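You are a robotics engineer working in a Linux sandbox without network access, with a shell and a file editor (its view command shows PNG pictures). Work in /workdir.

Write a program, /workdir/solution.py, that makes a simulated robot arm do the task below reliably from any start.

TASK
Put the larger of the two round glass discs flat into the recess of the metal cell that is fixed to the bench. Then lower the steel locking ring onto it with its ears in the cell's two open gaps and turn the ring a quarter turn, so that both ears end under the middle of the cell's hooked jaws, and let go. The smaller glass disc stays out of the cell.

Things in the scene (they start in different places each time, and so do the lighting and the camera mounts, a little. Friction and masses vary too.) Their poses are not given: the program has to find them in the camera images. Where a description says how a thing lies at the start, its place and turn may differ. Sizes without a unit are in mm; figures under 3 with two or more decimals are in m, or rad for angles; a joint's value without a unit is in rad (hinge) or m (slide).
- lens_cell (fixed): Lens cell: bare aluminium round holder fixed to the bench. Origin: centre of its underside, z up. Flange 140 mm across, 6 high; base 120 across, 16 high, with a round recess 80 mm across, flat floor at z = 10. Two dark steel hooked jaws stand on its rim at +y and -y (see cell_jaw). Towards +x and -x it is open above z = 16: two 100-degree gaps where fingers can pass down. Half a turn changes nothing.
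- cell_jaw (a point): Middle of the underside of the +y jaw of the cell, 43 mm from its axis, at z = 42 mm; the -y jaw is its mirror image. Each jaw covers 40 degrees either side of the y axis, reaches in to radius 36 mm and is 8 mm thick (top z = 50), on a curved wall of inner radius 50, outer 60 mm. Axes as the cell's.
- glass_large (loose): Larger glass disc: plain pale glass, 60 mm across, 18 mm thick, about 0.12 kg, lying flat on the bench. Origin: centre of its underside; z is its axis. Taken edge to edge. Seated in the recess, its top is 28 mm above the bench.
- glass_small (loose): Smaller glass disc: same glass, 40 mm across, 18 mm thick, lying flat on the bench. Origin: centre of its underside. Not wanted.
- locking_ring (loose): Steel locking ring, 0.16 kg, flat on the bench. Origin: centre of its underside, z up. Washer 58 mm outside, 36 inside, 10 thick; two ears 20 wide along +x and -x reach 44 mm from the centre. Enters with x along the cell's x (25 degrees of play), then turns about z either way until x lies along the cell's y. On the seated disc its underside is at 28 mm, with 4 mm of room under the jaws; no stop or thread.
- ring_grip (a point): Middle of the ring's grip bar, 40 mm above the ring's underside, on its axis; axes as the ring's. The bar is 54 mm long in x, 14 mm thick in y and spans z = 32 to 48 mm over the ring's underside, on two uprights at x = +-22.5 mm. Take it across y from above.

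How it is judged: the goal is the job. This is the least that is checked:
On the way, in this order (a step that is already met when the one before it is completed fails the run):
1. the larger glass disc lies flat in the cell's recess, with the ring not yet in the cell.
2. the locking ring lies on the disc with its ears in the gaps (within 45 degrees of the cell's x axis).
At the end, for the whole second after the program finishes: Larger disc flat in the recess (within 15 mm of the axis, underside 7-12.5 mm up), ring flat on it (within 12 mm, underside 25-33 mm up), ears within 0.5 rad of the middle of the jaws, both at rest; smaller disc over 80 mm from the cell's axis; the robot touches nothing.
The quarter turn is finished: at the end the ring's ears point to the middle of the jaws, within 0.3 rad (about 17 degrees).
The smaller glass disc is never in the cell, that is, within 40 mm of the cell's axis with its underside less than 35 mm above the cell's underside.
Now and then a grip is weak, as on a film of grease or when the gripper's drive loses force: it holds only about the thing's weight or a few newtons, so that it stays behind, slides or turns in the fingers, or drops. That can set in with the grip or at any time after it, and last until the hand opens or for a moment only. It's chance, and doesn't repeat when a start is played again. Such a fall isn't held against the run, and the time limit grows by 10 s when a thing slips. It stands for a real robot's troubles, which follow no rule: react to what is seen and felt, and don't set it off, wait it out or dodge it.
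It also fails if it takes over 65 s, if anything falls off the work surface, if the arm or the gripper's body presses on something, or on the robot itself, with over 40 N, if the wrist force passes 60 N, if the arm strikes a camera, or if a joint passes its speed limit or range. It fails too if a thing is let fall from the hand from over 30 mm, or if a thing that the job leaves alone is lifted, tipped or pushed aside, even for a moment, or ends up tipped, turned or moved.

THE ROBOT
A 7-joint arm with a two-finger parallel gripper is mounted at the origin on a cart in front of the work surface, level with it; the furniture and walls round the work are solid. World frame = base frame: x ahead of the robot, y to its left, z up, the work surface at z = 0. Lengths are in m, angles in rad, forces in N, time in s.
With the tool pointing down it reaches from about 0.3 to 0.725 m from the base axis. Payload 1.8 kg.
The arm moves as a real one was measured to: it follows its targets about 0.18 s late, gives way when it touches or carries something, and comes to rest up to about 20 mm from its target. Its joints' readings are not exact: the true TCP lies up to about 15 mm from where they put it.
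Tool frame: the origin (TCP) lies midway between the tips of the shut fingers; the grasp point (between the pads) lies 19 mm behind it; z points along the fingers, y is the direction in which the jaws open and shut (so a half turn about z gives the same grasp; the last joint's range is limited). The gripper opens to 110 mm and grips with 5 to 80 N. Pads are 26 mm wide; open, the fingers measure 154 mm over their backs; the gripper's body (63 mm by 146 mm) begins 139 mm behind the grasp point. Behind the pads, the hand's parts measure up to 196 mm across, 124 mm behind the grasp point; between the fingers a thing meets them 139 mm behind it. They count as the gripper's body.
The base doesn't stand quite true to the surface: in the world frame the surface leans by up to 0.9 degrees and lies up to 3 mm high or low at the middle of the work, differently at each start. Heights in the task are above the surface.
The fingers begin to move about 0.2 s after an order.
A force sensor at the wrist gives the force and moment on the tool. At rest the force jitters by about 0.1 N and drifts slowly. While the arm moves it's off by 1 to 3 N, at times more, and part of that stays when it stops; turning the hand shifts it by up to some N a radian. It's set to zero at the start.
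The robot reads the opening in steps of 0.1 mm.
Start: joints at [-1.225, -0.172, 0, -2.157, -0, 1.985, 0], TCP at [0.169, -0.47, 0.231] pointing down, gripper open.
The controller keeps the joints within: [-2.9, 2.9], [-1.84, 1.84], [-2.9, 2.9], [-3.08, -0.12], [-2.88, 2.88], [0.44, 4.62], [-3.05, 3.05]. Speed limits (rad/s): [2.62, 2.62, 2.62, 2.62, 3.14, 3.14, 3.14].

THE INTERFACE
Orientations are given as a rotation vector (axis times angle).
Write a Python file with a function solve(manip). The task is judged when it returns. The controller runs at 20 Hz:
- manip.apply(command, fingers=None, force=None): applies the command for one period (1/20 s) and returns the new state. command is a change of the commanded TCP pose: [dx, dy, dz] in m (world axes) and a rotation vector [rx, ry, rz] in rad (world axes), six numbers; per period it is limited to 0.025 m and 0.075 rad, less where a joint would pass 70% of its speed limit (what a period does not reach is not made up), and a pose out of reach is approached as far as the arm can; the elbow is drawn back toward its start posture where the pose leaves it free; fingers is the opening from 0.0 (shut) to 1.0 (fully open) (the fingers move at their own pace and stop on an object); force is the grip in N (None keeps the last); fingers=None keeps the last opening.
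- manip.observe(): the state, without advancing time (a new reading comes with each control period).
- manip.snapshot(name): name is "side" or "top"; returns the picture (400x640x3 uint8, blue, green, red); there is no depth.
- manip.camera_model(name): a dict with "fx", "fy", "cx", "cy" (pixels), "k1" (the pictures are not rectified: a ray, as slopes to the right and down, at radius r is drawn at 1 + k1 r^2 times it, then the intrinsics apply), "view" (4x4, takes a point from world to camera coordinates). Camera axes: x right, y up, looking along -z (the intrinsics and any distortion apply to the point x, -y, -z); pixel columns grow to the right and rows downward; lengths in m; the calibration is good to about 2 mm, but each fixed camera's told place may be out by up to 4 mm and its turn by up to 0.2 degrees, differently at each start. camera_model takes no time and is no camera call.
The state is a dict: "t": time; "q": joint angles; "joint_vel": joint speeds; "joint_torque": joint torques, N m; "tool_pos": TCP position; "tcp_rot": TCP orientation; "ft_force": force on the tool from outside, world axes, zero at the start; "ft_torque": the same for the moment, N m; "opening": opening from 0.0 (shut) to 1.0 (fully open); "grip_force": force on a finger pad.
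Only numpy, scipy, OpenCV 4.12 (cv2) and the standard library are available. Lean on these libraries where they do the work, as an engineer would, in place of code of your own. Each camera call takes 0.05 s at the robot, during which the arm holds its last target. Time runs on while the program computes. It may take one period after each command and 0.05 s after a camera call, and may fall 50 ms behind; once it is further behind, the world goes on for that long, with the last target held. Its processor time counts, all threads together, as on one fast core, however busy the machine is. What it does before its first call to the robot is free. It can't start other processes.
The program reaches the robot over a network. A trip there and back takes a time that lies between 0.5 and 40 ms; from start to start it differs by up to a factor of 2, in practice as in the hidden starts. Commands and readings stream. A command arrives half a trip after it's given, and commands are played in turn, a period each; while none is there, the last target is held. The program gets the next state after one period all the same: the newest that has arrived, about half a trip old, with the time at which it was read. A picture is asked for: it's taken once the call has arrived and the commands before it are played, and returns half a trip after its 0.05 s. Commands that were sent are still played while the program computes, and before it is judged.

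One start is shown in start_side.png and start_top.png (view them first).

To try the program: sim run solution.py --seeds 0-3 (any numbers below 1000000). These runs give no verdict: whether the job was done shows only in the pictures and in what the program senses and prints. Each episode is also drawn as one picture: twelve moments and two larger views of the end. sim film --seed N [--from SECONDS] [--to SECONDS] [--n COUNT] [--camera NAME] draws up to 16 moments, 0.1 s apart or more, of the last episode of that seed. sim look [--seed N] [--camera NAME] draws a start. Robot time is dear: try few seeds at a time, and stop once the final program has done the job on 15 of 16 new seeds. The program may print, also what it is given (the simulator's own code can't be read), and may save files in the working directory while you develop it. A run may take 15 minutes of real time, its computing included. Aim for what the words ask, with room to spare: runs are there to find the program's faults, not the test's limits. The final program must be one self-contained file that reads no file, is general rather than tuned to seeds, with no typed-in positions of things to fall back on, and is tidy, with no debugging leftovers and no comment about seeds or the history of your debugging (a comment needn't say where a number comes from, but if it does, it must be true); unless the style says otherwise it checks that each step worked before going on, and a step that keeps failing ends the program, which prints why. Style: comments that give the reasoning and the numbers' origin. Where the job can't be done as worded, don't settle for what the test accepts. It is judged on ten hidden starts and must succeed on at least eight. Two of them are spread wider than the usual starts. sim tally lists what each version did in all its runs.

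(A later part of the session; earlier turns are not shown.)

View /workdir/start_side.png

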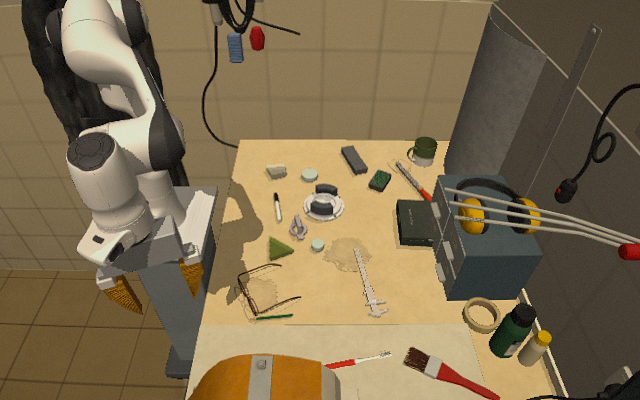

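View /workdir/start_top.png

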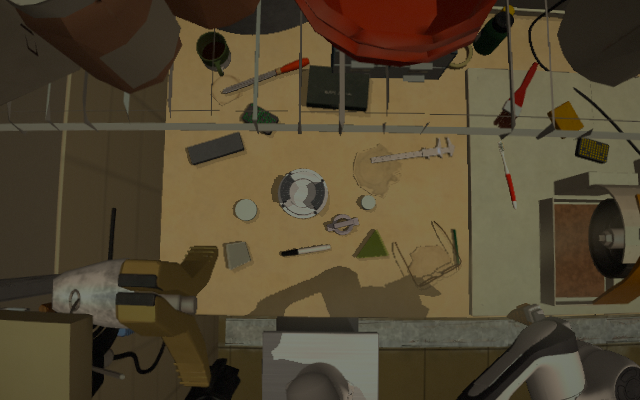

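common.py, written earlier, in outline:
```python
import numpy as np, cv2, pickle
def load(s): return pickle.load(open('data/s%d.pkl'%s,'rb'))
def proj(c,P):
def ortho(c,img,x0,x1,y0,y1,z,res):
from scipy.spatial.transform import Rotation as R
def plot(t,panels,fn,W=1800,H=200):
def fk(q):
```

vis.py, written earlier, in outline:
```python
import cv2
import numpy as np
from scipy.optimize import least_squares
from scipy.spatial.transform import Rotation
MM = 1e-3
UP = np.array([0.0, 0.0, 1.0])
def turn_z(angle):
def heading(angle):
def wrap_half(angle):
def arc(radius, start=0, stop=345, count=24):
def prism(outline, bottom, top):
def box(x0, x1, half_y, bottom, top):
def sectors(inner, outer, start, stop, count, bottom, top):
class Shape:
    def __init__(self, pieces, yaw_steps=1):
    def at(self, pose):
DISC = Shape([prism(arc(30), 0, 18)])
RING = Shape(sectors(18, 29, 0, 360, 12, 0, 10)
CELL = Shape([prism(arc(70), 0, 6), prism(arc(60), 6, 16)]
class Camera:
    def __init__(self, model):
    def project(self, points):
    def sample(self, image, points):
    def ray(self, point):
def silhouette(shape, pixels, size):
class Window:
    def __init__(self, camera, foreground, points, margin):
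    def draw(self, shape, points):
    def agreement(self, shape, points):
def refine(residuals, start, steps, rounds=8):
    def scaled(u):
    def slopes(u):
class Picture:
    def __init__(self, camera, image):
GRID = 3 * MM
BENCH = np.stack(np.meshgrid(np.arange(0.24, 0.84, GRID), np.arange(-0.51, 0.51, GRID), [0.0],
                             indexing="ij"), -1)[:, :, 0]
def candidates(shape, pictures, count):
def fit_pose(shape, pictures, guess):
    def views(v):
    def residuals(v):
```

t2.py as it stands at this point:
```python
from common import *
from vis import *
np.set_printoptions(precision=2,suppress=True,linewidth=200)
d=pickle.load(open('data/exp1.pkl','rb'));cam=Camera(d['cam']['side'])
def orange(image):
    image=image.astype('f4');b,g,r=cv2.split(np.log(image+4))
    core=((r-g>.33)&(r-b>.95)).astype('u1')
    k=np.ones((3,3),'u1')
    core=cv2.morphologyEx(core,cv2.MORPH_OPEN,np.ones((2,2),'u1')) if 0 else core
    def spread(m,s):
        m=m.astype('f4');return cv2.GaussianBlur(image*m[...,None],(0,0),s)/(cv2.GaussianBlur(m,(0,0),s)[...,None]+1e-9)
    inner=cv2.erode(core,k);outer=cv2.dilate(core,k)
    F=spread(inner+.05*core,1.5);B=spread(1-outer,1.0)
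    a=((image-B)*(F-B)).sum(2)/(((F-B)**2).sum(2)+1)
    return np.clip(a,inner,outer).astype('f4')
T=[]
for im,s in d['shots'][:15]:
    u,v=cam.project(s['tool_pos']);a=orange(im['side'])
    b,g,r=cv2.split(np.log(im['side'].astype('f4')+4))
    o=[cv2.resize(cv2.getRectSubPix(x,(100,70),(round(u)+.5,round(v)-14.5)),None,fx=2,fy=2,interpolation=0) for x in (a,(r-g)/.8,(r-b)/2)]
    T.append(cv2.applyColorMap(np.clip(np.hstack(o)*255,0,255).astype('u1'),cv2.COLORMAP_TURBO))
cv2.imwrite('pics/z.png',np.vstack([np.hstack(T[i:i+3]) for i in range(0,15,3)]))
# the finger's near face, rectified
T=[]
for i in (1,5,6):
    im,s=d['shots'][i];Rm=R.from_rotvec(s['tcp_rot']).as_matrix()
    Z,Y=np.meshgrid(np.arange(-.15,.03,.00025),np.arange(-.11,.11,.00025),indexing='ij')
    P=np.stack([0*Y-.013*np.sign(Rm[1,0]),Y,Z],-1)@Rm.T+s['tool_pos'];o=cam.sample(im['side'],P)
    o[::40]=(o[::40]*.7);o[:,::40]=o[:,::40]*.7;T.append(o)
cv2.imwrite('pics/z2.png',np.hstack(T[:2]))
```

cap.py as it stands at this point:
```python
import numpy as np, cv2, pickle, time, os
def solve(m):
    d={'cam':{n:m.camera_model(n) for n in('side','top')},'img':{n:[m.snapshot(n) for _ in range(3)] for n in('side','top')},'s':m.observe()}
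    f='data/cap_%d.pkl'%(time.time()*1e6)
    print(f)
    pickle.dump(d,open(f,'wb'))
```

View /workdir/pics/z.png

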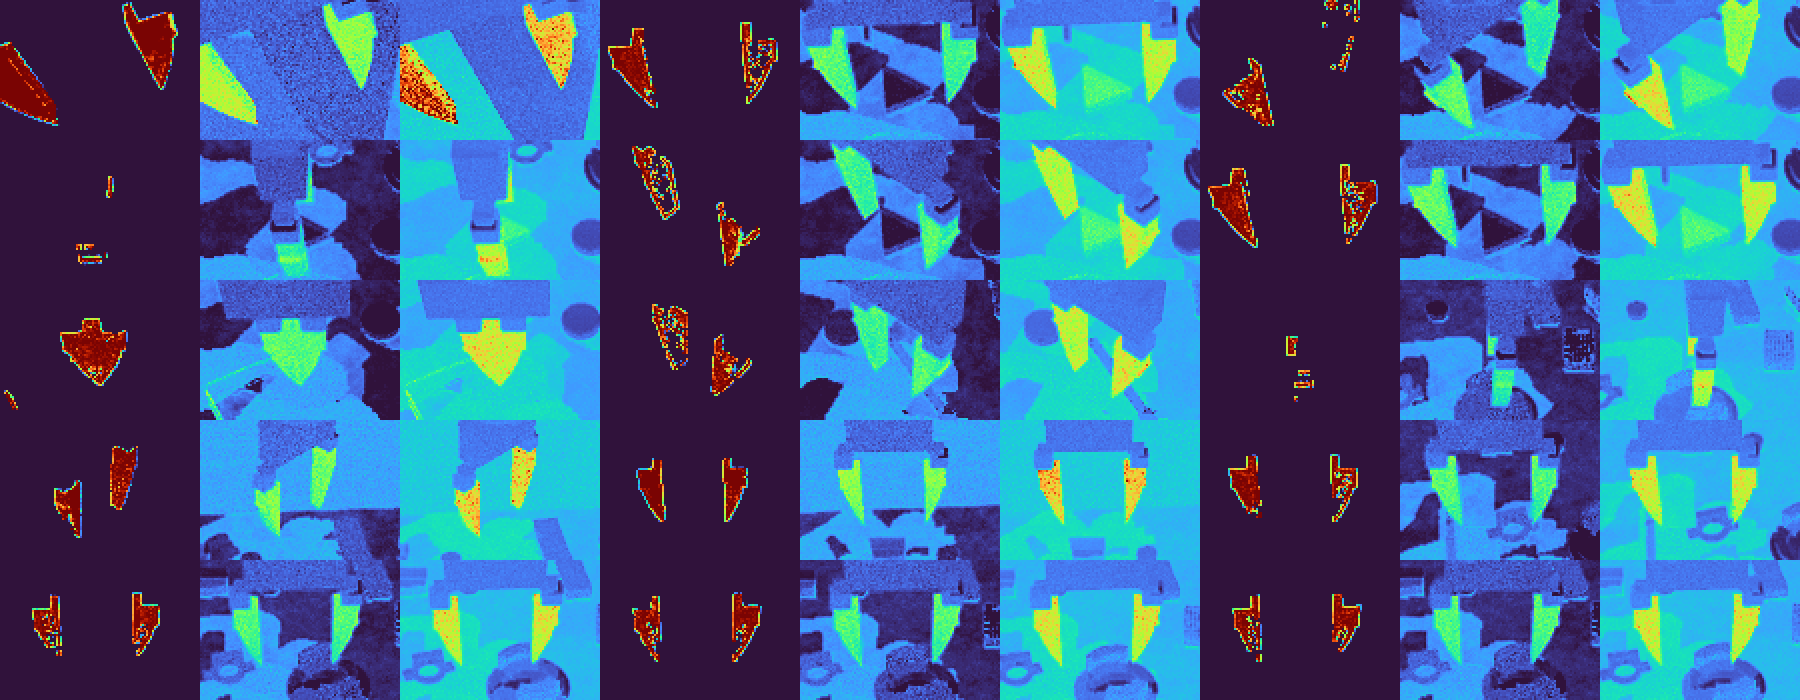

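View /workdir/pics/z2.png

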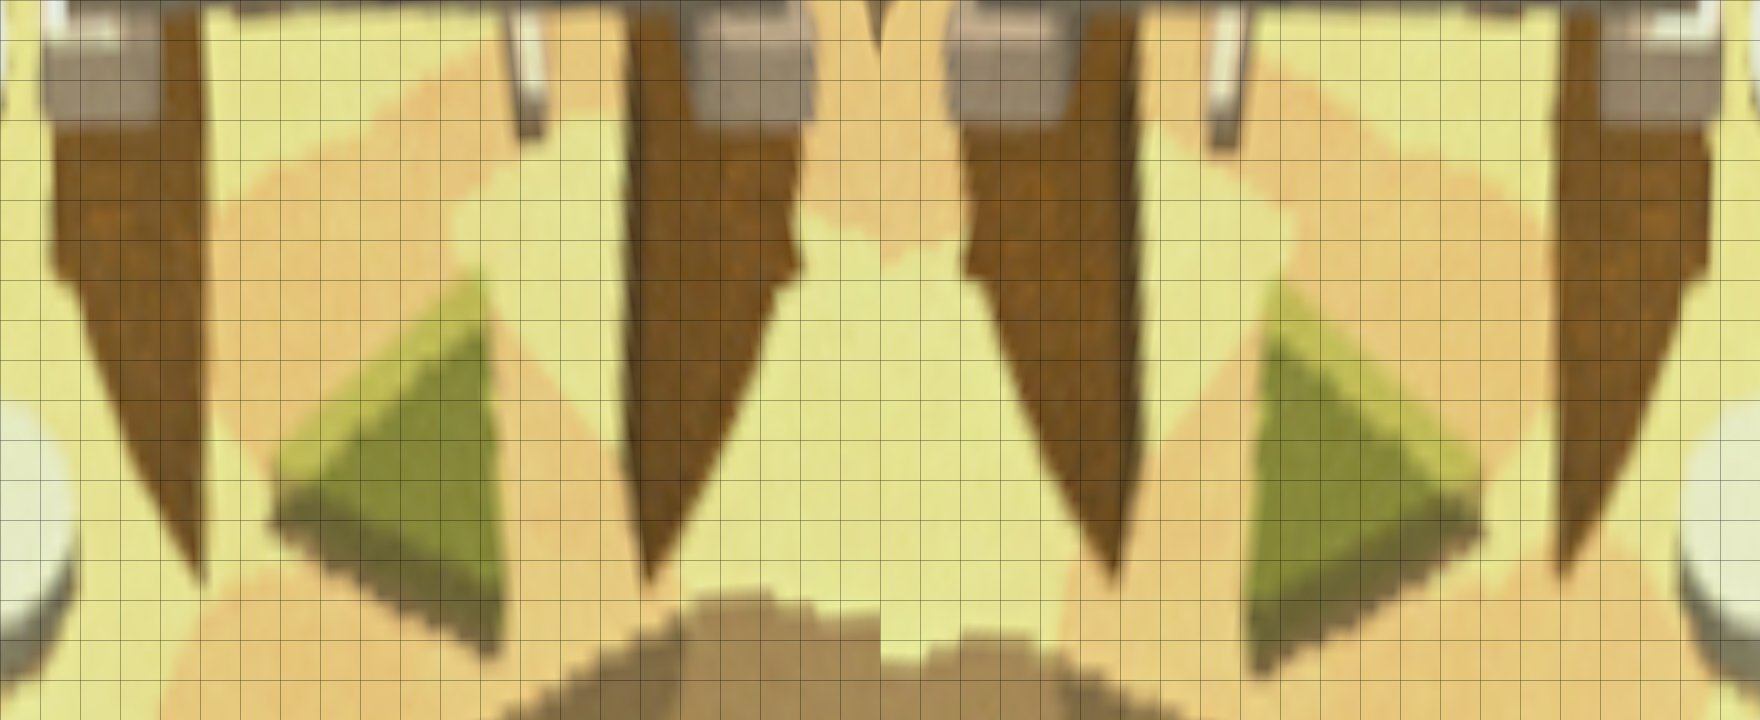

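```bash
cd /workdir; cat >> vis.py <<'E'


FINGER_PROFILE = [(0, 0), (1, 0), (13, 20), (22, 40), (29, 60), (33, 74), (38, 114), (0, 114)]


def hand_shapes(gap):
    half = gap / MM / 2
    fingers = [np.array([(x, side * (half + y), -z) for y, z in FINGER_PROFILE for x in (-13, 13)]) * MM
               for side in (-1, 1)]
    roots = [prism([(x, side * (half + y)) for x in (-21, 21) for y in (-6, 47)], -160, -90) for side in (-1, 1)]
    return Shape(fingers), Shape(roots + [box(-35, 35, 77, -260, -153)])


def finger_map(image, expected):
    blue, green, red = cv2.split(np.log(image + 4))
    orange = 2 * red - green - blue
    smooth = cv2.medianBlur(orange, 3)
    level = np.sort(smooth, None)[-int(expected / 2)]
    core = (orange > level - 0.4 * (level - np.median(smooth))).astype(np.uint8)
    square = np.ones((3, 3), np.uint8)
    core = cv2.morphologyEx(core, cv2.MORPH_CLOSE, square)
    inner = cv2.erode(core, square)
    core &= cv2.dilate(inner, square, iterations=4)
    outer = cv2.dilate(core, square)

    def colour_near(mask, reach):
        mask = mask.astype(np.float32)
        return (cv2.GaussianBlur(image * mask[..., None], (0, 0), reach)
                / (cv2.GaussianBlur(mask, (0, 0), reach)[..., None] + 1e-9))

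    behind = colour_near(1 - outer, 1.0)
    contrast = colour_near(inner + 0.05 * core, 1.5) - behind
    share = ((image - behind) * contrast).sum(2) / ((contrast ** 2).sum(2) + 1)
    return np.clip(share, np.maximum(inner, 0.5 * core), outer).astype(np.float32)


def find_fingers(camera, image, position, rotation, gap):
    fingers, body = hand_shapes(gap)
    points = rotation.apply(fingers.points) + position
    window = Window(camera, image[..., 0], points, 14)
    patch = cv2.getRectSubPix(image, tuple(window.size), tuple(window.corner + (window.size - 1) / 2)).astype('f4')
    drawn = window.draw(fingers, points)
    free = 1 - window.draw(body, rotation.apply(body.points) + position)
    seen = cv2.GaussianBlur(finger_map(patch, (drawn * free).sum()), (5, 5), 0.7)
    inner = (slice(11, -11),) * 2
    best = cv2.minMaxLoc(cv2.matchTemplate(seen, drawn[inner], cv2.TM_SQDIFF, mask=free[inner]))[2]
    per_metre = (camera.project(position + np.eye(3)[:2] * MM) - camera.project(position)).T / MM
    start = np.linalg.solve(per_metre, np.array(best) - 11)
    free = 1 - window.draw(body, rotation.apply(body.points) + position + np.r_[start, 0])
    free *= cv2.dilate(window.draw(fingers, points + np.r_[start, 0]), np.ones((5, 5), np.uint8))

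    def residuals(shift):
        return ((window.draw(fingers, points + np.r_[shift, 0]) - seen) * free).ravel()

    shift = refine(residuals, start, [MM, MM])
    global DBG
    DBG = patch, seen, residuals(shift).reshape(seen.shape)
    return np.r_[shift, 0], (residuals(shift) ** 2).sum() / (window.draw(fingers, points + np.r_[shift, 0]) * free).sum()
E
cat > t2.py <<'E'
from common import *
from vis import *
import vis,time
np.set_printoptions(precision=2,suppress=True,linewidth=200)
d=pickle.load(open('data/exp1.pkl','rb'));cam=Camera(d['cam']['side'])
T=[];A=[];b=[]
for im,s in d['shots']:
    t0=time.time();sh,e=find_fingers(cam,im['side'],s['tool_pos'],R.from_rotvec(s['tcp_rot']),s['opening']*.11)
    print(s['tool_pos'],'%.1f'%R.from_rotvec(s['tcp_rot']).as_euler('xyz')[2],sh*1e3,'%.3f %.3f'%(e,time.time()-t0))
    p,a,r=vis.DBG;T.append(cv2.resize(np.hstack([p,np.dstack([a*255]*3),np.dstack([r*127+128]*3)]).astype('u1'),(600,170),interpolation=0))
    J=jac(s['q'],s['tool_pos'])[:3,:6];J=np.c_[J,np.eye(3)];A.append((J-np.outer(cam.ray(s['tool_pos']),J[2]))[:2]);b.append(sh[:2])
A=np.vstack(A);b=np.concatenate(b);x=np.linalg.solve(A.T@A+np.eye(9)*(.5/5)**2,A.T@b);print(x*1e3);print((b-A@x).reshape(-1,2).T*1e3)
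cv2.imwrite('pics/z.png',np.vstack([np.hstack(T[i:i+3]) for i in range(0,21,3)]))
E
python3 t2.py
```

View /workdir/pics/z.png

```text
[ 0.17 -0.47  0.23] -1.2 [9.03 0.79 0.  ] 0.009 0.011
[ 0.41 -0.3   0.2 ] -1.6 [3.33 2.65 0.  ] 0.005 0.007
[ 0.42 -0.29  0.2 ] -0.8 [3.21 2.28 0.  ] 0.007 0.006
[ 0.42 -0.29  0.2 ] -0.0 [3.41 0.02 0.  ] 0.007 0.006
[ 0.42 -0.29  0.2 ] 0.8 [3.59 3.24 0.  ] 0.004 0.007
[ 0.42 -0.29  0.2 ] 1.6 [3.24 3.15 0.  ] 0.004 0.006
[ 0.42 -0.3   0.09] 1.6 [1.76 2.31 0.  ] 0.003 0.005
[ 0.6  -0.3   0.08] 0.8 [0.96 2.92 0.  ] 0.005 0.006
[0.6  0.   0.08] 0.0 [-3.37 -0.37  0.  ] 0.011 0.004
[0.6  0.3  0.08] -0.8 [-6.77 -5.12  0.  ] 0.006 0.005
[0.42 0.3  0.08] -1.6 [-5.19 -5.95  0.  ] 0.011 0.005
[ 0.42 -0.    0.08] -1.6 [-3.07 -2.    0.  ] 0.009 0.005
[ 0.55 -0.    0.08] -1.6 [-3.18 -1.61  0.  ] 0.010 0.004
[ 0.57 -0.    0.08] -1.6 [-3.29 -1.13  0.  ] 0.007 0.005
[ 0.56 -0.    0.08] -1.6 [-3.17 -0.78  0.  ] 0.007 0.006
[0.55 0.02 0.08] -1.6 [-3.41 -1.08  0.  ] 0.012 0.005
[0.56 0.   0.08] -1.6 [-3.26 -0.79  0.  ] 0.007 0.005
[0.55 0.   0.1 ] -1.6 [-3.14 -1.    0.  ] 0.008 0.005
[0.55 0.   0.09] -1.6 [-3.13 -1.25  0.  ] 0.010 0.005
[0.55 0.   0.09] -0.0 [-3.92 -1.59  0.  ] 0.003 0.004
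[0.55 0.   0.09] 1.6 [-2.96 -1.34  0.  ] 0.009 0.005
[0.68 0.   0.08] 1.6 [-3.38 -0.23  0.  ] 0.011 0.005
[ 5.99  5.32  1.83 -3.36 10.63 -7.22  2.6  -3.3   1.03]
[[-0.27 -0.   -0.01  0.24  0.44  0.11 -0.14  0.18  0.06 -0.51  0.04 -0.19  0.02 -0.03  0.09  0.04  0.03  0.    0.07 -0.73  0.23  0.36]
 [-0.11  0.57  0.27 -1.96  1.28  1.19 -0.1   0.08  0.07 -0.05  0.68 -0.29 -0.35 -0.03  0.21  0.11  0.19  0.06 -0.36 -0.82 -0.64 -0.04]]
```

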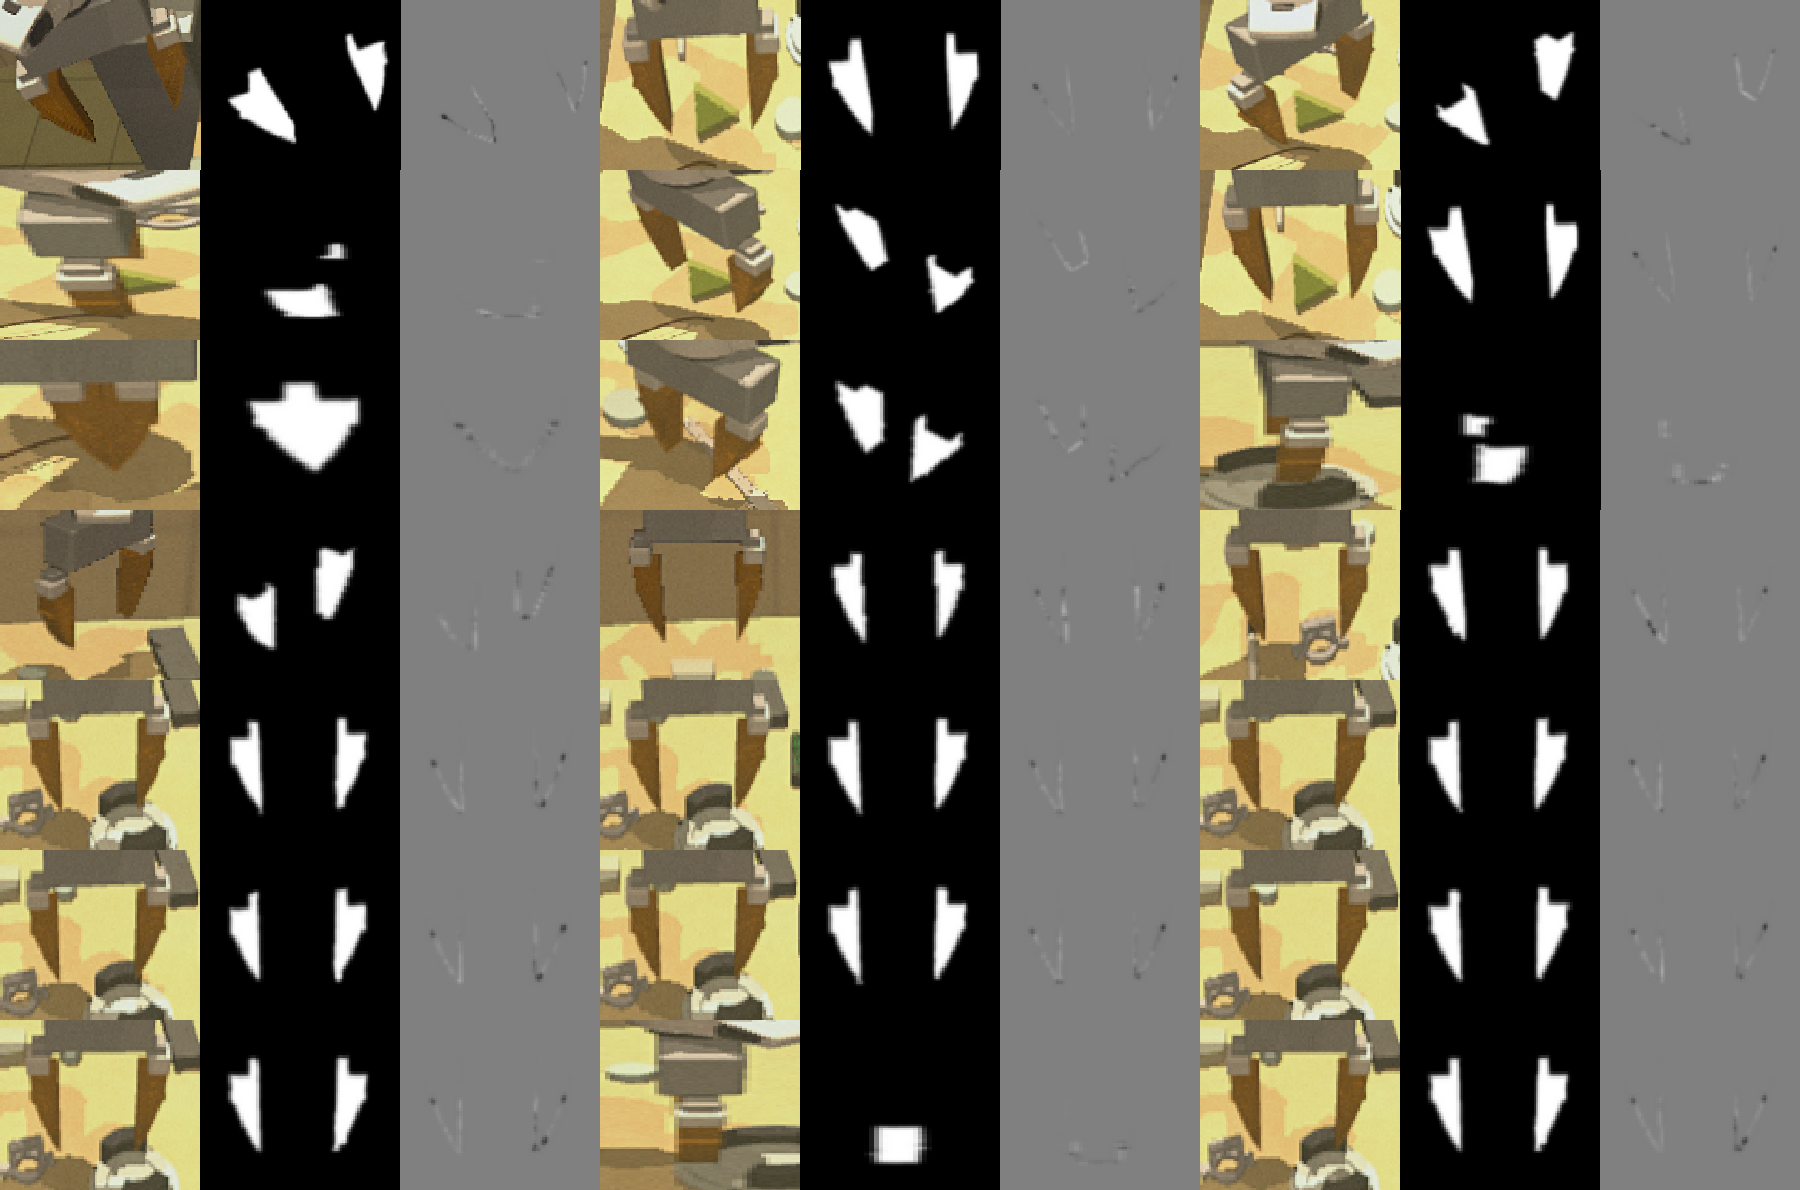

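```bash
cd /workdir; cat > ctl.py <<'E'


from collections import deque
PERIOD = 0.05
MAX_GAP = 110 * MM
LINKS = [(0, 0.333, 0), (0, 0, -1), (0, 0.316, 1), (0.0825, 0, 1), (-0.0825, 0.384, -1), (0, 0, 1)]


class Setback(Exception):
    pass


def error_modes(q, position):
    frame, origins, axes = np.eye(4), [], []
    for (a, d, twist), angle in zip(LINKS, q):
        c, s, flat = np.cos(angle), np.sin(angle), 1 - abs(twist)
        frame = frame @ np.array([[c, -s, 0, a], [s * flat, c * flat, -twist, -d * twist],
                                  [s * twist, c * twist, flat, d * flat], [0, 0, 0, 1]])
        origins.append(frame[:3, 3])
        axes.append(frame[:3, 2])
    return np.c_[0.007 * np.cross(axes, position - np.array(origins)).T, 6 * MM * np.eye(3)]


class HandEye:
    def __init__(self):
        self.modes, self.directions, self.places = np.zeros((0, 9)), np.zeros((0, 3)), np.zeros((0, 3))
        self.values = self.weights = np.zeros(0)

    def local(self, place):
        return (1.5 * MM) ** 2 * np.exp(-((self.places - place) ** 2).sum(-1) / 0.12 ** 2)

    def offset(self, state):
        place = state["tool_pos"]
        return (error_modes(state["q"], place) @ self.modes.T + self.directions.T * self.local(place)) @ self.weights

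    def add(self, state, directions, offset):
        place = state["tool_pos"]
        self.modes = np.r_[self.modes, directions @ error_modes(state["q"], place)]
        self.directions = np.r_[self.directions, directions]
        self.places = np.r_[self.places, [place] * len(directions)]
        self.values = np.r_[self.values, directions @ offset]
        covariance = (self.modes @ self.modes.T
                      + self.directions @ self.directions.T * self.local(self.places[:, None])
                      + (0.6 * MM) ** 2 * np.eye(len(self.values)))
        self.weights = np.linalg.solve(covariance, self.values)


def pointing_down(yaw):
    return Rotation.from_rotvec(np.pi * heading(yaw / 2))


class Arm:
    def __init__(self, manip):
        self.manip = manip
        self.state = manip.observe()
        self.hand_eye = HandEye()
        self.offset = np.zeros(3)
        self.sent_position, self.sent_rotation = self.position, self.rotation
        x_axis = self.rotation.apply((1, 0, 0))
        self.target = np.r_[self.position, np.arctan2(x_axis[1], x_axis[0])]
        self.expected = self.target.copy()
        self.queue = deque([self.target.copy()] * 2, 2)
        self.trim = np.zeros(6)
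        self.error = np.zeros(6)
        self.servo = np.ones(6, bool)
        self.wrenches = deque([np.zeros(6)], 6)
        self.fingers, self.grip = 1.0, 40.0
        self.held = None
        self.speed = 0

    position = property(lambda self: self.state["tool_pos"] + self.offset)
    rotation = property(lambda self: Rotation.from_rotvec(self.state["tcp_rot"]))
    gap = property(lambda self: self.state["opening"] * MAX_GAP)

    def step(self):
        wanted = self.target - np.r_[self.offset, 0]
        error = np.r_[self.expected[:3] - self.state["tool_pos"],
                      (pointing_down(self.expected[3]) * self.rotation.inv()).as_rotvec()]
        self.error = np.where(self.servo, error, self.error)
        ahead = wanted - self.expected
        calm = 1 / (1 + (np.linalg.norm(ahead[:3]) / 0.025) ** 2)
        gain = calm * np.array([4.5, 4.5, 4.5, 2.5, 2.5, 2.5 / (1 + (ahead[3] / 0.05) ** 2)])
        self.trim = np.clip(self.trim + self.servo * gain * PERIOD * error, -TRIM, TRIM)
        correction = self.trim + 0.5 * self.error
        shift = wanted[:3] + correction[:3] - self.sent_position
        turn = (Rotation.from_rotvec(correction[3:]) * pointing_down(wanted[3]) * self.sent_rotation.inv()).as_rotvec()
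        shift /= max(1, np.linalg.norm(shift) / 0.0245)
        turn /= max(1, np.linalg.norm(turn) / 0.074)
        self.sent_position = self.sent_position + shift
        self.sent_rotation = Rotation.from_rotvec(turn) * self.sent_rotation
        before = self.state["tool_pos"]
        self.state = self.manip.apply(np.r_[shift, turn], self.fingers, self.grip)
        self.speed = np.linalg.norm(self.state["tool_pos"] - before) / PERIOD
        self.queue.append(wanted)
        self.expected += 0.25 * (self.queue[0] - self.expected)
        self.offset = self.hand_eye.offset(self.state)
        self.wrenches.append(np.r_[self.state["ft_force"], self.state["ft_torque"]])
        if self.held and self.gap < self.held - 6 * MM:
            self.held = None
            raise Setback("it slipped out of the fingers")

    def wait(self, seconds):
        for _ in range(round(seconds / PERIOD)):
            self.step()

    def move(self, *poses):
        start = self.target.copy()
        legs = np.diff([start, *poses], axis=0)
        lengths, turns = np.linalg.norm(legs[:, :3], axis=1), np.abs(legs[:, 3])
        spans = np.max([1.5 * lengths / 0.42, np.sqrt(6 * lengths / 1.3), 1.5 * turns / 1.35, np.sqrt(6 * turns / 6), 0 * turns + 0.2], 0)
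        ends = np.cumsum(spans - 0.2) + 0.2
        for t in np.arange(PERIOD, ends[-1] + PERIOD, PERIOD):
            u = np.clip(1 + (t - ends) / spans, 0, 1)
            self.target = start + (u * u * (3 - 2 * u)) @ legs
            self.step()

    def settle(self, tolerance, patience=1.5):
        for _ in range(round(patience / PERIOD)):
            self.step()
            if np.abs(self.position - self.target[:3]).max() < tolerance and self.speed < 6 * tolerance:
                return

    def calibrate(self, directions, position):
        self.hand_eye.add(self.state, directions, position - self.state["tool_pos"])
        self.offset = self.hand_eye.offset(self.state)

    def lower_until_contact(self, lowest, speed=0.035):
        rest = np.mean(self.wrenches, 0)
        while self.position[2] > lowest:
            self.target[2] -= speed * PERIOD
            self.step()
            if min(self.wrenches[-1][2], self.wrenches[-2][2] + 1) - rest[2] > 3:
                break
        else:
            raise Setback("no contact")
        self.target[2] = self.position[2]
        self.expected[2] = self.queue[0][2] = self.queue[1][2] = self.state["tool_pos"][2]
        self.wait(0.1)
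        return self.wrenches[-1] - rest

    def set_gap(self, gap):
        self.held = None
        self.fingers = gap / MAX_GAP

    def close_on(self, width):
        self.fingers = 0.0
        self.wait(0.3)
        for _ in range(20):
            before = self.gap
            self.step()
            if abs(self.gap - before) < 0.15 * MM:
                break
        self.wait(.1)
        print("closed", self.gap, self.state["grip_force"])
        self.held = self.gap


TRIM = np.array([0.03] * 3 + [0.08] * 3)


def above(pose, height, yaw):
    return np.r_[pose[:3] + height * UP, yaw]


class Job:
    def __init__(self, manip):
        self.manip = manip
        self.cameras = {name: Camera(manip.camera_model(name)) for name in ("side", "top")}
        self.arm = Arm(manip)

    def look(self):
        return [Picture(camera, np.mean([self.manip.snapshot(name) for _ in range(2)], 0)) for name, camera in self.cameras.items()]

    def sight(self):
        arm, camera = self.arm, self.cameras["side"]
        image = self.manip.snapshot("side")
        arm.state = self.manip.observe()
        shift, misfit = find_fingers(camera, image, arm.position, arm.rotation, arm.gap)
        print("%.1f sight" % arm.state["t"], (shift * 1e3).round(1), misfit.round(3))
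        if misfit < 0.06:
            arm.calibrate((np.eye(3) - np.outer(camera.ray(arm.position), UP))[:2], arm.position + shift)

    def touch(self, height):
        arm = self.arm
        w = arm.lower_until_contact(height - 0.03)
        print("%.1f touch" % arm.state["t"], (height - arm.position[2]) * 1e3, w.round(2))
        arm.calibrate(UP[None], height * UP)
        arm.target[2] = height

    def travel(self, pose, height):
        arm = self.arm
        arm.move(np.r_[arm.target[:2], max(height, arm.target[2]), arm.target[3]], np.r_[pose[:2], max(height, pose[2]), pose[3]], pose)

    def hand_yaw(self, yaw, place):
        options = wrap_half(yaw) + np.pi * np.arange(-1, 2)
        options = options[np.abs(options - np.arctan2(place[1], place[0])) < 2.6]
        return options[np.abs(options - self.arm.target[3]).argmin()]

    def run(self):
        arm = self.arm
        pictures = self.look()
        cell, disc, ring = (max((fit_pose(s, pictures, g) for g in candidates(s, pictures, 3)), key=lambda f: sum(f[1]))[0] for s in (CELL, DISC, RING))
        cell[3] = jaw_yaw(pictures, cell[:3])[2]
        self.cell = cell
        print(cell, disc, ring)
        self.sight()
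        yaw = self.hand_yaw(cell[3] + np.pi / 2, cell)
        arm.set_gap(0.092)
        arm.move(above(cell, 0.085, yaw)); arm.settle(4 * MM); self.sight()
        arm.move(above(cell, 0.045, yaw)); self.touch(cell[2] + 0.016)
        high = cell[2] + 0.08
        arm.set_gap(0.088)
        self.travel(above(disc, 0.03, yaw), high); arm.settle(3 * MM); self.sight()
        self.touch(disc[2])
        arm.move(above(disc, 0.003, yaw)); arm.settle(2 * MM); self.sight(); arm.settle(1 * MM)
        arm.close_on(0.06)
        print("grip off", (arm.position - disc[:3]) * 1e3)
        self.travel(above(cell, 0.075, yaw), high); arm.settle(2 * MM); self.sight(); arm.settle(1 * MM)
        w = arm.lower_until_contact(cell[2])
        print("%.1f seated" % arm.state["t"], (arm.position - cell[:3]) * 1e3, w.round(2))
        arm.set_gap(0.068); arm.wait(0.45)
        self.travel(np.r_[0.32, cell[1], 0.12, yaw], high); arm.wait(.2); self.look()
        yaw = self.hand_yaw(ring[3], ring)
        arm.set_gap(0.042)
        self.travel(above(ring, 0.06, yaw), high); arm.settle(3 * MM); self.sight()
        arm.move(above(ring, 0.025, yaw)); self.touch(ring[2] + 0.01)
        arm.move(above(ring, 0.018, yaw)); arm.settle(2 * MM); self.sight(); arm.settle(1 * MM)
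        arm.close_on(0.014)
        print("grip off", (arm.position - ring[:3]) * 1e3)
        yaw = self.hand_yaw(cell[3], cell)
        self.travel(above(cell, 0.095, yaw), high + .018); arm.settle(2 * MM); self.sight(); arm.settle(1 * MM)
        rest = np.mean(arm.wrenches, 0)
        w = arm.lower_until_contact(cell[2])
        print("%.1f seated" % arm.state["t"], (arm.position - cell[:3]) * 1e3, w.round(2))
        end = yaw + (np.pi / 2 if yaw < 0 else -np.pi / 2)
        arm.servo[2] = False
        for u in np.r_[np.linspace(0, 1, 45), np.ones(8)]:
            arm.target[3] = yaw + (end - yaw) * u * u * (3 - 2 * u)
            arm.trim[2] += 0.08 * MM * (arm.wrenches[-1][2] - rest[2] - 2.5)
            arm.step()
        print("%.1f turned" % arm.state["t"], (arm.position - cell[:3]) * 1e3)
        self.sight()
        arm.set_gap(0.04); arm.wait(0.45)
        arm.servo[2] = True
        self.travel(np.r_[0.32, cell[1], 0.12, end], high + .02); arm.wait(.2); self.look()


def solve(manip):
    Job(manip).run()
E
cat > harness.py <<'E'


# ---- development harness: records states and pictures ----
import pickle as _pk, time as _tm, traceback as _tb
_solve = solve
def solve(manip):
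    log, shots, jobs = [], [], []
    class M:
        def __getattr__(s, k): return getattr(manip, k)
        def snapshot(s, n):
            im = manip.snapshot(n); shots.append((n, im, manip.observe(), jobs[0].arm.offset.copy())); return im
    init = Job.__init__
    def i2(s, m): jobs.append(s); init(s, m)
    Job.__init__ = i2
    step = Arm.step
    def s2(a):
        try: step(a)
        finally: log.append((a.state, a.target.copy(), a.expected.copy(), a.trim.copy(), a.offset.copy()))
    Arm.step = s2
    try: _solve(M())
    except Exception: print(_tb.format_exc())
    finally:
        Arm.step = step; Job.__init__ = init
        f = 'data/cap_%d.pkl' % (_tm.time() * 1e6); print(f)
        _pk.dump(dict(log=log, shots=shots, cell=getattr(jobs[0], 'cell', None), cam={n: manip.camera_model(n) for n in ('side', 'top')}), open(f, 'wb'))
E
cat > go.sh <<'E'
#!/bin/bash
# usage: go.sh seeds files...
s=$1; shift; cat "$@" harness.py > dev.py; sim run dev.py --seeds $s | tee run.log
python3 - <<'P'
import re,os
for s,f in re.findall(r'seed (\d+):.*?(data/cap_\d+.pkl)',open('run.log').read(),re.S): os.rename(f,'data/r%s.pkl'%s)
P
E
cat > pl.py <<'E'
from common import *
import sys
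d=pickle.load(open('data/r%s.pkl'%sys.argv[1],'rb'));L=d['log']
if len(sys.argv)>2: L=[l for l in L if float(sys.argv[2])<l[0]['t']<float(sys.argv[3])]
g=lambda k:np.array([l[0][k] for l in L]);t=g('t');a=lambda i:np.array([l[i] for l in L])
er=(R.from_rotvec(g('tcp_rot'))*(R.from_euler('z',a(2)[:,3:])*R.from_euler('x',np.pi)).inv()).as_rotvec()
plot(t,[('z',np.c_[np.minimum(a(1)[:,2],.13),np.minimum((g('tool_pos')+a(4))[:,2],.13)]*1e3),('err vs expected mm',np.clip((g('tool_pos')-a(2)[:,:3])*1e3,-8,8)),('rot err deg',np.clip(np.degrees(er),-3,3)),('trim',a(3)[:,:3]*1e3),('F',g('ft_force')),('M',g('ft_torque')),('gap, grip',np.c_[g('opening')*110,g('grip_force')])],'pics/p.png')
E
chmod +x go.sh; ./go.sh 10 vis.py ctl.py; python3 pl.py 10
```

View /workdir/pics/p.png

```text
seed 10: ran (41.77 s, 0.38 s of it while the program computed)
  peaks (forces smoothed over 0.04 s; joint_speed as a share of its limit): {'wrist_N': 18.37, 'joint_speed': 0.47}
  printed:
    [ 0.57945657 -0.00607134  0.00535938 -0.34906585  0.00210457] [ 0.52765882 -0.28915464  0.00397412  0.04983666  0.00145823] [0.45420291 0.04175291 0.00718104 0.54245049 0.00198665]
    0.7 sight [7.2 8.9 0. ] 0.011
    4.0 sight [-8.5  8.9  0. ] 0.328
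    5.6 touch 0.6023787618704528 [-2.88  1.68 10.85  0.64  1.15  0.03]
    9.0 sight [-7.8  5.8  0. ] 0.493
    10.2 touch -1.1072216660178817 [-0.99  0.61  7.76  0.39  0.65 -0.02]
    11.2 sight [-6.8  7.7  0. ] 0.529
    closed 0.05618859728506787 39.99883792712353
    grip off [0.08918307 0.39768361 3.11344987]
    16.0 sight [-7.6  5.5  0. ] 0.251
    18.4 seated [1.45926158e-02 8.82974082e-01 5.08175335e+01] [-0.42  0.26  3.94 -0.02  0.07 -0.  ]
    25.1 sight [-9.3  0.8  0. ] 0.002
    26.6 touch 1.494366768084475 [-4.35 -0.05 18.72 -0.05  1.54  0.04]
    28.2 sight [0.6 1.4 0. ] 0.015
    closed 0.011592307692307692 39.937054110341705
    grip off [ 0.54487993 -0.46250918 17.50873894]
    32.0 sight [-2.1 -0.6  0. ] 0.028
    35.3 seated [ 2.27283233  0.29813038 44.72292333] [-0.44 -0.07  7.99  0.01  0.43  0.  ]
    38.0 turned [-1.41989606e+00 -5.27421380e-03  4.53340158e+01]
    38.0 sight [ 0.1 -0.8  0. ] 0.047
    data/cap_1799216012107290.pkl
seed 10 drawn, picture: /workdir/pics/film_34_10.png
1 run
```

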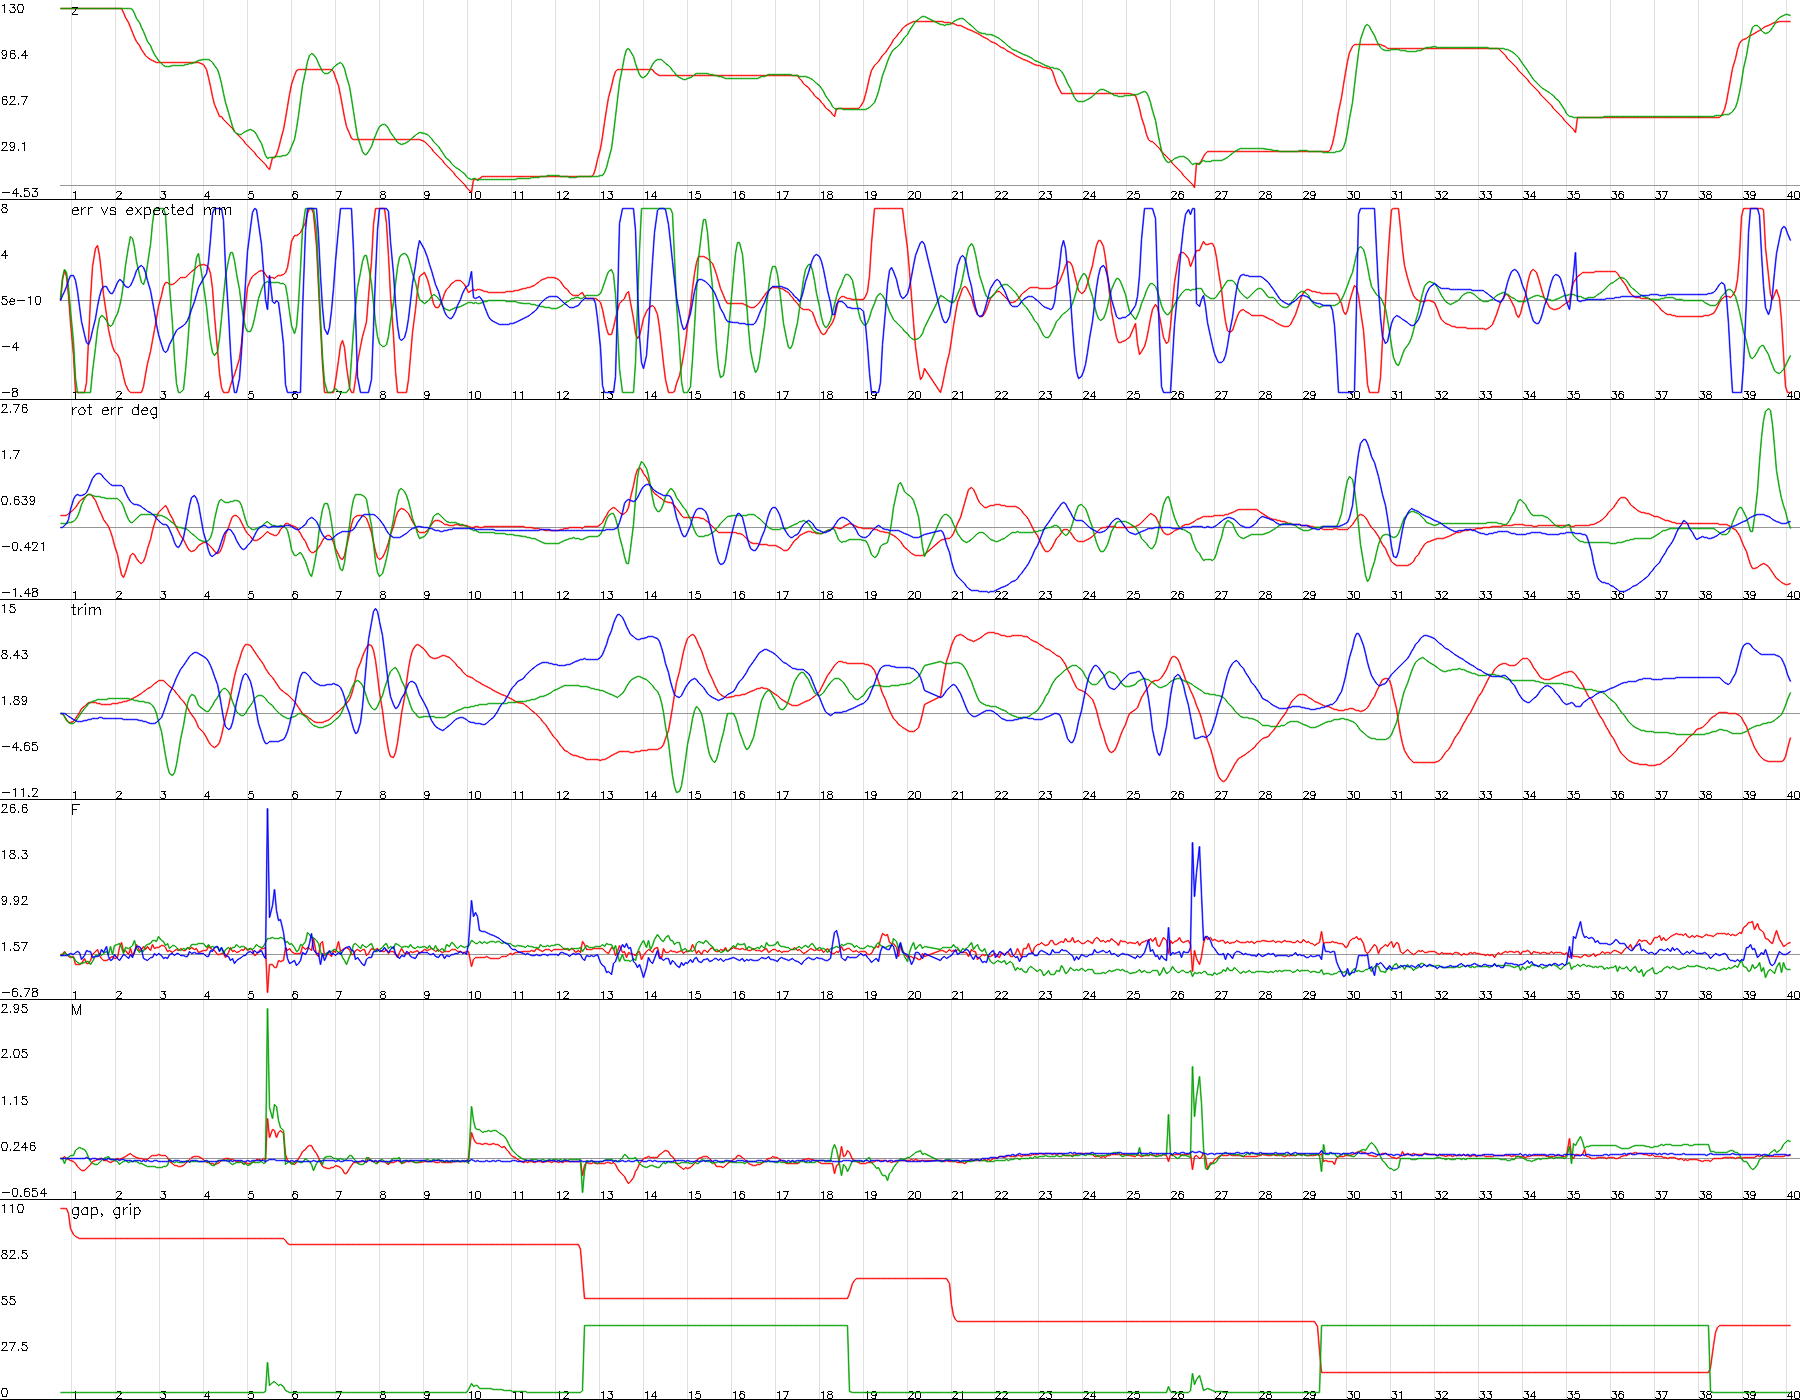

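```bash
cd /workdir; cat > t3.py <<'E'
from common import *
from vis import *
import vis,sys
np.set_printoptions(precision=2,suppress=True,linewidth=200)
d=pickle.load(open('data/r%s.pkl'%sys.argv[1],'rb'));cam=Camera(d['cam']['side']);T=[]
for n,im,s,off in d['shots'][4:]:
    if n!='side':continue
    sh,e=find_fingers(cam,im,s['tool_pos']+off,R.from_rotvec(s['tcp_rot']),s['opening']*.11);print(s['t'],(sh+off)*1e3,e)
    p,a,r=vis.DBG;b,g,rr=cv2.split(np.log(p+4));T.append(cv2.resize(np.hstack([p,cv2.applyColorMap(np.clip((2*rr-g-b)*80,0,255).astype('u1'),cv2.COLORMAP_TURBO),np.dstack([a*255]*3),np.dstack([r*127+128]*3)]).astype('u1'),(900,190),interpolation=0))
cv2.imwrite('pics/z.png',np.vstack([np.hstack(T[i:i+2]) for i in range(0,len(T)-1,2)]))
E
python3 t3.py 10
cat > ident.py <<'E'
from common import *
from scipy.optimize import least_squares
from scipy.signal import savgol_filter
np.set_printoptions(precision=3,suppress=True,linewidth=200)
d=pickle.load(open('data/exp1.pkl','rb'));L=d['log']
D=[(np.array([l[2]['t'] for l in L]),np.array([l[0] for l in L]),np.array([l[2]['tool_pos'] for l in L]))]
L=pickle.load(open('data/r10.pkl','rb'))['log'];a=lambda i:np.array([l[i][:3] for l in L]);t=np.array([l[0]['t'] for l in L]);P=np.array([l[0]['tool_pos'] for l in L])
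U=a(1)[1:]-a(4)[:-1]+a(3)[1:]+.5*(a(2)-P)[:-1];k=t[1:]<25;D.append((t[1:][k],U[k],P[1:][k]))
cyl=lambda p:np.c_[np.hypot(p[:,0],p[:,1]),.55*np.arctan2(p[:,1],p[:,0]),p[:,2]]
def sim(v,t,u,x0):
    w,lag,dl,f,b=v;dt=.01;T=np.arange(t[0],t[-1]+dt,dt);uu=np.interp(T-dl,t,u)+b*1e-3;x=x0;s=0;o=[]
    for c in uu:
        s+=dt*w*w*(c-x-lag*s);k=dt*w*w*f*1e-3;s=0 if abs(s)<k else s-k*(1 if s>0 else -1);x+=s*dt;o.append(x)
    return np.interp(t,T,o)
for t,u,p in D:
  u,p=cyl(u),cyl(p)
  for ax in range(3):
    r=least_squares(lambda v:(sim(v,t,u[:,ax],p[0,ax])-p[:,ax])*1e3,[7,.15,.03,3,0],diff_step=1e-2);print(ax,r.x,np.std(r.fun))
E
python3 ident.py
```

View /workdir/pics/z.png

```text
0.6833 [7.23 8.87 0.  ] 0.010536885
3.9583 [-5.45 19.01  1.37] 0.32803008
8.9833 [-1.84 15.74  1.82] 0.49336693
11.2167 [-1.29 18.04  0.81] 0.5290126
16.0 [-4.63 15.8   1.7 ] 0.25071362
20.4833 [-4.37  9.23  1.14] 0.004969933
20.5583 [-4.72 10.6   1.14] 0.0045870235
25.1417 [-6.81  9.69  1.4 ] 0.0023068092
28.175 [-6.32 10.06  2.86] 0.015359082
31.9583 [-6.77 12.06  1.07] 0.027510643
38.0333 [-6.24 11.92  1.45] 0.04743077
40.1583 [-3.36  8.61  1.02] 0.005706761
40.2417 [-4.58  8.71  1.02] 0.0065368004
0 [ 5.679  0.202  0.024  4.58  -2.226] 3.2138990130267304
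1 [ 7.478  0.145  0.061  2.671 -0.085] 1.8630885945590054
2 [ 8.431  0.121  0.11   3.768 -6.514] 2.0600868606728873
0 [11.154  0.123  0.143  4.39  -2.617] 2.8399623743223796
1 [ 8.614  0.119  0.088  0.347 -2.525] 3.632022994864421
2 [ 8.942  0.136  0.102  3.364 -3.324] 2.9446476403069193
```

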